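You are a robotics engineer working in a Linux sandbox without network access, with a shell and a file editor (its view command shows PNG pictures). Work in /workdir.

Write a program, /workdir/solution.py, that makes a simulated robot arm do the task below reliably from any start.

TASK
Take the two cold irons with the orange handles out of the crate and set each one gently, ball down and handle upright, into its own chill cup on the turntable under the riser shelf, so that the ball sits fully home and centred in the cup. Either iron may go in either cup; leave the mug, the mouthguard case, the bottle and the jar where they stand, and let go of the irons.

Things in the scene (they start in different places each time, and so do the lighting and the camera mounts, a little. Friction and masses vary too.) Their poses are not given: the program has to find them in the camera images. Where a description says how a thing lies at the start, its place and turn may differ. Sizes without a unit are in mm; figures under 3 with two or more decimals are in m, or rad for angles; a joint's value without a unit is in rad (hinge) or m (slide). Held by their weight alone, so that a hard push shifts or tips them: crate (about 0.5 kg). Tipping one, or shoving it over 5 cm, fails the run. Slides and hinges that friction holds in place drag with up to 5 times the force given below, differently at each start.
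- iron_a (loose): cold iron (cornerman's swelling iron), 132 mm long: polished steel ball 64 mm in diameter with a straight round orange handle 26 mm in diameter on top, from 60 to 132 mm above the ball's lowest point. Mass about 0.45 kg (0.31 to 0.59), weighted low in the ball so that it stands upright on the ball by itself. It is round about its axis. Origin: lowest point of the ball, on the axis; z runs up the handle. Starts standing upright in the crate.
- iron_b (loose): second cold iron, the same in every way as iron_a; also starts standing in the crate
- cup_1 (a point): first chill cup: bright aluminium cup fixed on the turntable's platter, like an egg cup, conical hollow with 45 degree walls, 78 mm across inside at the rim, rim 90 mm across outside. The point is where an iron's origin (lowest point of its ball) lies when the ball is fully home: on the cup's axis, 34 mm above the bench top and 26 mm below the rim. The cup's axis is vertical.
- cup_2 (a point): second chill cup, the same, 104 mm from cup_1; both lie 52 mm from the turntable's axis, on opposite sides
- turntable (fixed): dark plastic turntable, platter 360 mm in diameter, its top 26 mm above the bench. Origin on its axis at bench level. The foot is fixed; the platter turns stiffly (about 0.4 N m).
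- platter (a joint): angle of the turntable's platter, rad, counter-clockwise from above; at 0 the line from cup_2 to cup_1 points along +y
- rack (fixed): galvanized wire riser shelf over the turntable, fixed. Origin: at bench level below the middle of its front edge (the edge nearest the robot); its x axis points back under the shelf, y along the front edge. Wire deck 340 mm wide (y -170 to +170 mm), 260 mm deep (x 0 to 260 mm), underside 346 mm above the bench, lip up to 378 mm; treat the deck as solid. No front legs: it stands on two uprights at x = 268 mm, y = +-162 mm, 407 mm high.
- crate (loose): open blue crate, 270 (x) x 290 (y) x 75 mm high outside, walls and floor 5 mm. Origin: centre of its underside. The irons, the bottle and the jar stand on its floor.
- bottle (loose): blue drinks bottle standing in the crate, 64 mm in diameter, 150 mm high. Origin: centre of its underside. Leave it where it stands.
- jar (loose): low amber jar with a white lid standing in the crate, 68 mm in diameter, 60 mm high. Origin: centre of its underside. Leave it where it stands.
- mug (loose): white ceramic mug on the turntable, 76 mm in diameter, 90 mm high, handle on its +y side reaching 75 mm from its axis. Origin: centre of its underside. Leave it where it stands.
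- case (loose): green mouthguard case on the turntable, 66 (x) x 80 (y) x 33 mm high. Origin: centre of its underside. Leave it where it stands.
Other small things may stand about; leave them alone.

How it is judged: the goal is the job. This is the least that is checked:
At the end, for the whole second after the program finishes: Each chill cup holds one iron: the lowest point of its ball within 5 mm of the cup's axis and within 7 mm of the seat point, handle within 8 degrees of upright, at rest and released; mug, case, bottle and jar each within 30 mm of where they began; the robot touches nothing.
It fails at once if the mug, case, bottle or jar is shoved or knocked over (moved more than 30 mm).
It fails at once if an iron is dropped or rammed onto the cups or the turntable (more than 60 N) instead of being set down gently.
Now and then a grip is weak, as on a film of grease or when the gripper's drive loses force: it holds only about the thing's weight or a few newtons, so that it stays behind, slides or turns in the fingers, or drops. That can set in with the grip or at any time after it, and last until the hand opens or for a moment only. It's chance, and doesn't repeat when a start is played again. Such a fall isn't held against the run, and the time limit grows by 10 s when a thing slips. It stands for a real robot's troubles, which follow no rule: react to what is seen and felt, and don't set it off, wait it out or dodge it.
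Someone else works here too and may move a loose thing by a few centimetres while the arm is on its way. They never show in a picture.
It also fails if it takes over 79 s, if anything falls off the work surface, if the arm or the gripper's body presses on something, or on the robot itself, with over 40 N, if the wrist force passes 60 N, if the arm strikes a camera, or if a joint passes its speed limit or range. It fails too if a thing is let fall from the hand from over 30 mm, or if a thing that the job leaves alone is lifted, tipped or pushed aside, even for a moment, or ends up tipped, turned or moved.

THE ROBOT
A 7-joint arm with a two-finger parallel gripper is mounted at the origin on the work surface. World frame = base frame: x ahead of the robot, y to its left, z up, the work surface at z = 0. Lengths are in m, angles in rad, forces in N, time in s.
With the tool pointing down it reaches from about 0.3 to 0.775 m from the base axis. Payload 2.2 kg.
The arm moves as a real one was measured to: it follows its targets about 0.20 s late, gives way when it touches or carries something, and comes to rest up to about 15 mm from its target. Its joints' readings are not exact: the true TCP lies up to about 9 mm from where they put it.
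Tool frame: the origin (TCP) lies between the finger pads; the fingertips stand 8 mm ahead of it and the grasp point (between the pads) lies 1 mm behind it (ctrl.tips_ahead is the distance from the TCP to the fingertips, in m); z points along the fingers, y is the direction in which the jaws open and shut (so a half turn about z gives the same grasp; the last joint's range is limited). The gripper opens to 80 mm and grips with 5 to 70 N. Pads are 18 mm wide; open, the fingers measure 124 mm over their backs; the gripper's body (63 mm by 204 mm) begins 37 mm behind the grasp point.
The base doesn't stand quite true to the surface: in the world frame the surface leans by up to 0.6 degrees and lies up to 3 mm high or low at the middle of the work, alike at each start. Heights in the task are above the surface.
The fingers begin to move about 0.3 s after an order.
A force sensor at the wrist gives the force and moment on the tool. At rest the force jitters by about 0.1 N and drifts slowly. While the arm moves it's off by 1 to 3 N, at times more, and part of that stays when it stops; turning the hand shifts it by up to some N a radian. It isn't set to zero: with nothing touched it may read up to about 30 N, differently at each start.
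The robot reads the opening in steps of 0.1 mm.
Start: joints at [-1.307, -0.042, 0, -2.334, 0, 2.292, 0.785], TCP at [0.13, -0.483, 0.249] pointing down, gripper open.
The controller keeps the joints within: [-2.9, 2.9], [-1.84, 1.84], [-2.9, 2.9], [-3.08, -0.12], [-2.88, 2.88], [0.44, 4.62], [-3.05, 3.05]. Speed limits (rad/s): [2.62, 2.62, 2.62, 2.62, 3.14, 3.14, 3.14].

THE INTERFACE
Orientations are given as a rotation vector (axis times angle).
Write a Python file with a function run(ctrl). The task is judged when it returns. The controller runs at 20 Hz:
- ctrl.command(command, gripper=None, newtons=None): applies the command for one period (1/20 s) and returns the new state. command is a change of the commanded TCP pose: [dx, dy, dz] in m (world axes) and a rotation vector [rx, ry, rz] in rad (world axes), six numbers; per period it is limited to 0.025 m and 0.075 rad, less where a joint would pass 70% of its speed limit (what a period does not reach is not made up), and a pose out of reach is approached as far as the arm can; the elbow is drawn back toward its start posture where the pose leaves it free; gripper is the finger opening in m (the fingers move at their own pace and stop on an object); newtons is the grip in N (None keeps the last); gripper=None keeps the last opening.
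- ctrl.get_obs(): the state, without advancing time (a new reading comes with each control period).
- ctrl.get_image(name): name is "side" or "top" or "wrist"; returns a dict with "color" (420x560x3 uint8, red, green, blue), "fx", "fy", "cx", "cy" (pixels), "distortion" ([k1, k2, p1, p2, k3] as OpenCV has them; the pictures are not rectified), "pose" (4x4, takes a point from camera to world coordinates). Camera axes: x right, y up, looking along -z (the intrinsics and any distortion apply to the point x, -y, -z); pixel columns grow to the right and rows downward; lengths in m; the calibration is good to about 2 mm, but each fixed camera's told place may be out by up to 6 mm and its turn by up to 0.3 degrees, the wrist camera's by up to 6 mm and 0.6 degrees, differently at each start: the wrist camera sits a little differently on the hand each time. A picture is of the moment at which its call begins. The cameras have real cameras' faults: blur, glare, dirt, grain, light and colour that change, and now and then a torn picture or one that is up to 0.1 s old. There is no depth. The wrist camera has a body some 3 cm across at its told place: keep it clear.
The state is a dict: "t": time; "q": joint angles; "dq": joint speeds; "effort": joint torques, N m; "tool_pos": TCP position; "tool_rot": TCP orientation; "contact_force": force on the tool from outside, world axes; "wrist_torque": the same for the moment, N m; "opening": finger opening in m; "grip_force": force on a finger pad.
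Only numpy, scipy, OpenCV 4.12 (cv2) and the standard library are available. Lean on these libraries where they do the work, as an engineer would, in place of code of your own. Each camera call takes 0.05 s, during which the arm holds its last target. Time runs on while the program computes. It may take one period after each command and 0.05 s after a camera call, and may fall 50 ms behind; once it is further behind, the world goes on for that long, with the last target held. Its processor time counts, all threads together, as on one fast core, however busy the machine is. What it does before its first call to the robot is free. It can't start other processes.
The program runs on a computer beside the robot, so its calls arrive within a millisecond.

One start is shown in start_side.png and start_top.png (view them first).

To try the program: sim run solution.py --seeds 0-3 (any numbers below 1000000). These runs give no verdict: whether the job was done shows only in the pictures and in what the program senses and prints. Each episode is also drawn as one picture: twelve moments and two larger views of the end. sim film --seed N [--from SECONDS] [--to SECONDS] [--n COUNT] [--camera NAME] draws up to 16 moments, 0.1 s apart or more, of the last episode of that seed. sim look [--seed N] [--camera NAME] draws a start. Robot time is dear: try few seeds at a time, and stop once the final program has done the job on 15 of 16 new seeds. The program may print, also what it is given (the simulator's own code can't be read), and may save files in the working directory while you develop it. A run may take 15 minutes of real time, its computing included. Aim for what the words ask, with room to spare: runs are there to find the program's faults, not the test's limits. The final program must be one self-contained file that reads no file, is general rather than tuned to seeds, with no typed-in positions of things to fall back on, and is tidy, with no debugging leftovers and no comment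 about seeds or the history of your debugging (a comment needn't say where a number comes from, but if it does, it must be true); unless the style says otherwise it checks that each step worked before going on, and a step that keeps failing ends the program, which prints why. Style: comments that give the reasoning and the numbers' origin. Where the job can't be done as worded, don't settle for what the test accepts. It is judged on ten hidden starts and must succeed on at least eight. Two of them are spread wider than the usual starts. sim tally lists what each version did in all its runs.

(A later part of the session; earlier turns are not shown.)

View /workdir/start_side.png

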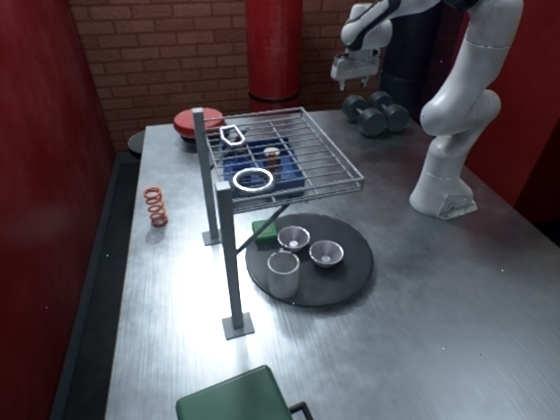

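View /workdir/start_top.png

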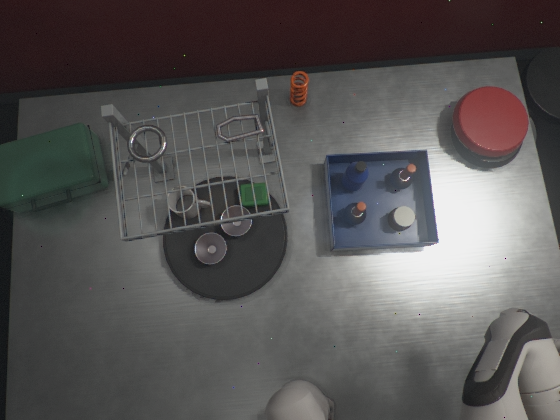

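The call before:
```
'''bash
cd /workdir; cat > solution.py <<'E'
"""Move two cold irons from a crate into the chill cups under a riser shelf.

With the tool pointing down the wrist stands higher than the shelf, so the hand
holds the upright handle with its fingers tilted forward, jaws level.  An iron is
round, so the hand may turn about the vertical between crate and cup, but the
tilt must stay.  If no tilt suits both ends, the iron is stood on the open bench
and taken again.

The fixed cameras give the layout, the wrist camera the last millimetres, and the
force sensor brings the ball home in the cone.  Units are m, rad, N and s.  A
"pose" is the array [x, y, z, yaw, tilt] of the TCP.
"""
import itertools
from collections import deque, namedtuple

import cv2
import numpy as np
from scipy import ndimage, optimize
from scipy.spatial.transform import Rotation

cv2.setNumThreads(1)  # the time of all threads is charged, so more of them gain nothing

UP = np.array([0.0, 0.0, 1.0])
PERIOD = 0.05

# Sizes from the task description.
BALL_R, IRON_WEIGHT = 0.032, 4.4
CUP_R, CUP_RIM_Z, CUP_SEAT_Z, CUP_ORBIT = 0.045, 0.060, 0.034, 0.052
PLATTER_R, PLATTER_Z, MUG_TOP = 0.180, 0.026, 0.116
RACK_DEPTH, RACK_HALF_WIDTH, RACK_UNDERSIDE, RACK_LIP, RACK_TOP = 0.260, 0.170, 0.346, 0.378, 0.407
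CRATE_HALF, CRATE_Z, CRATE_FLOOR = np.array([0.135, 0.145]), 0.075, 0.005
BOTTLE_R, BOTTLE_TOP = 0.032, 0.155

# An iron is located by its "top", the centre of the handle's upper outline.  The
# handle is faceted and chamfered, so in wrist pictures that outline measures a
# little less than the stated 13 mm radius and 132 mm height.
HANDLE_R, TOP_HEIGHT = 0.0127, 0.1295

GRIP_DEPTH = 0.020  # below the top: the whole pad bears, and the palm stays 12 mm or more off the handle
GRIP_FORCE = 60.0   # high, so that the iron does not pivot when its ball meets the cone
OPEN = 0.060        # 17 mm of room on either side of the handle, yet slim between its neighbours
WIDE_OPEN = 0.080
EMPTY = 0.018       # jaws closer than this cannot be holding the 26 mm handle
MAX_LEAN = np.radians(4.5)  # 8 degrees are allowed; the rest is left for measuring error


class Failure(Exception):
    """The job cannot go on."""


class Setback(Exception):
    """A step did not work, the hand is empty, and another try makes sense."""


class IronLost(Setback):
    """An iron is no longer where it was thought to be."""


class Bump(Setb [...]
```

View /workdir/o.png

View /workdir/o2.png

```text
0 scene t 0.5 rack -3.0 [0.015 0.017] bottle [ 0.494 -0.163]
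Traceback (most recent call last):
  File "/workdir/t8.py", line 22, in <module>
    s=go(shifted(np.r_[c[:2],.4,azimuth(c),np.radians(18)],-.06))
  File "/workdir/t8.py", line 13, in go
    p,ts=pl.route(goal,.45,held);q,f=predict(p[None],a.state['q'],pl.q_rest);r=pl.room(p[None],q,f,held,held is not None)
         ~~~~~~~~^^^^^^^^^^^^^^^
  File "/workdir/solution.py", line 623, in route
    room = self.room(paths, postures, frames, held, loaded=held is not None)
  File "/workdir/solution.py", line 606, in room
    points, radii = np.float32(np.moveaxis(centres, -2, 0), order="C"), np.float32(radii)
                    ~~~~~~~~~~^^^^^^^^^^^^^^^^^^^^^^^^^^^^^^^^^^^^^^^^
TypeError: function takes at most 1 argument (2 given)
```

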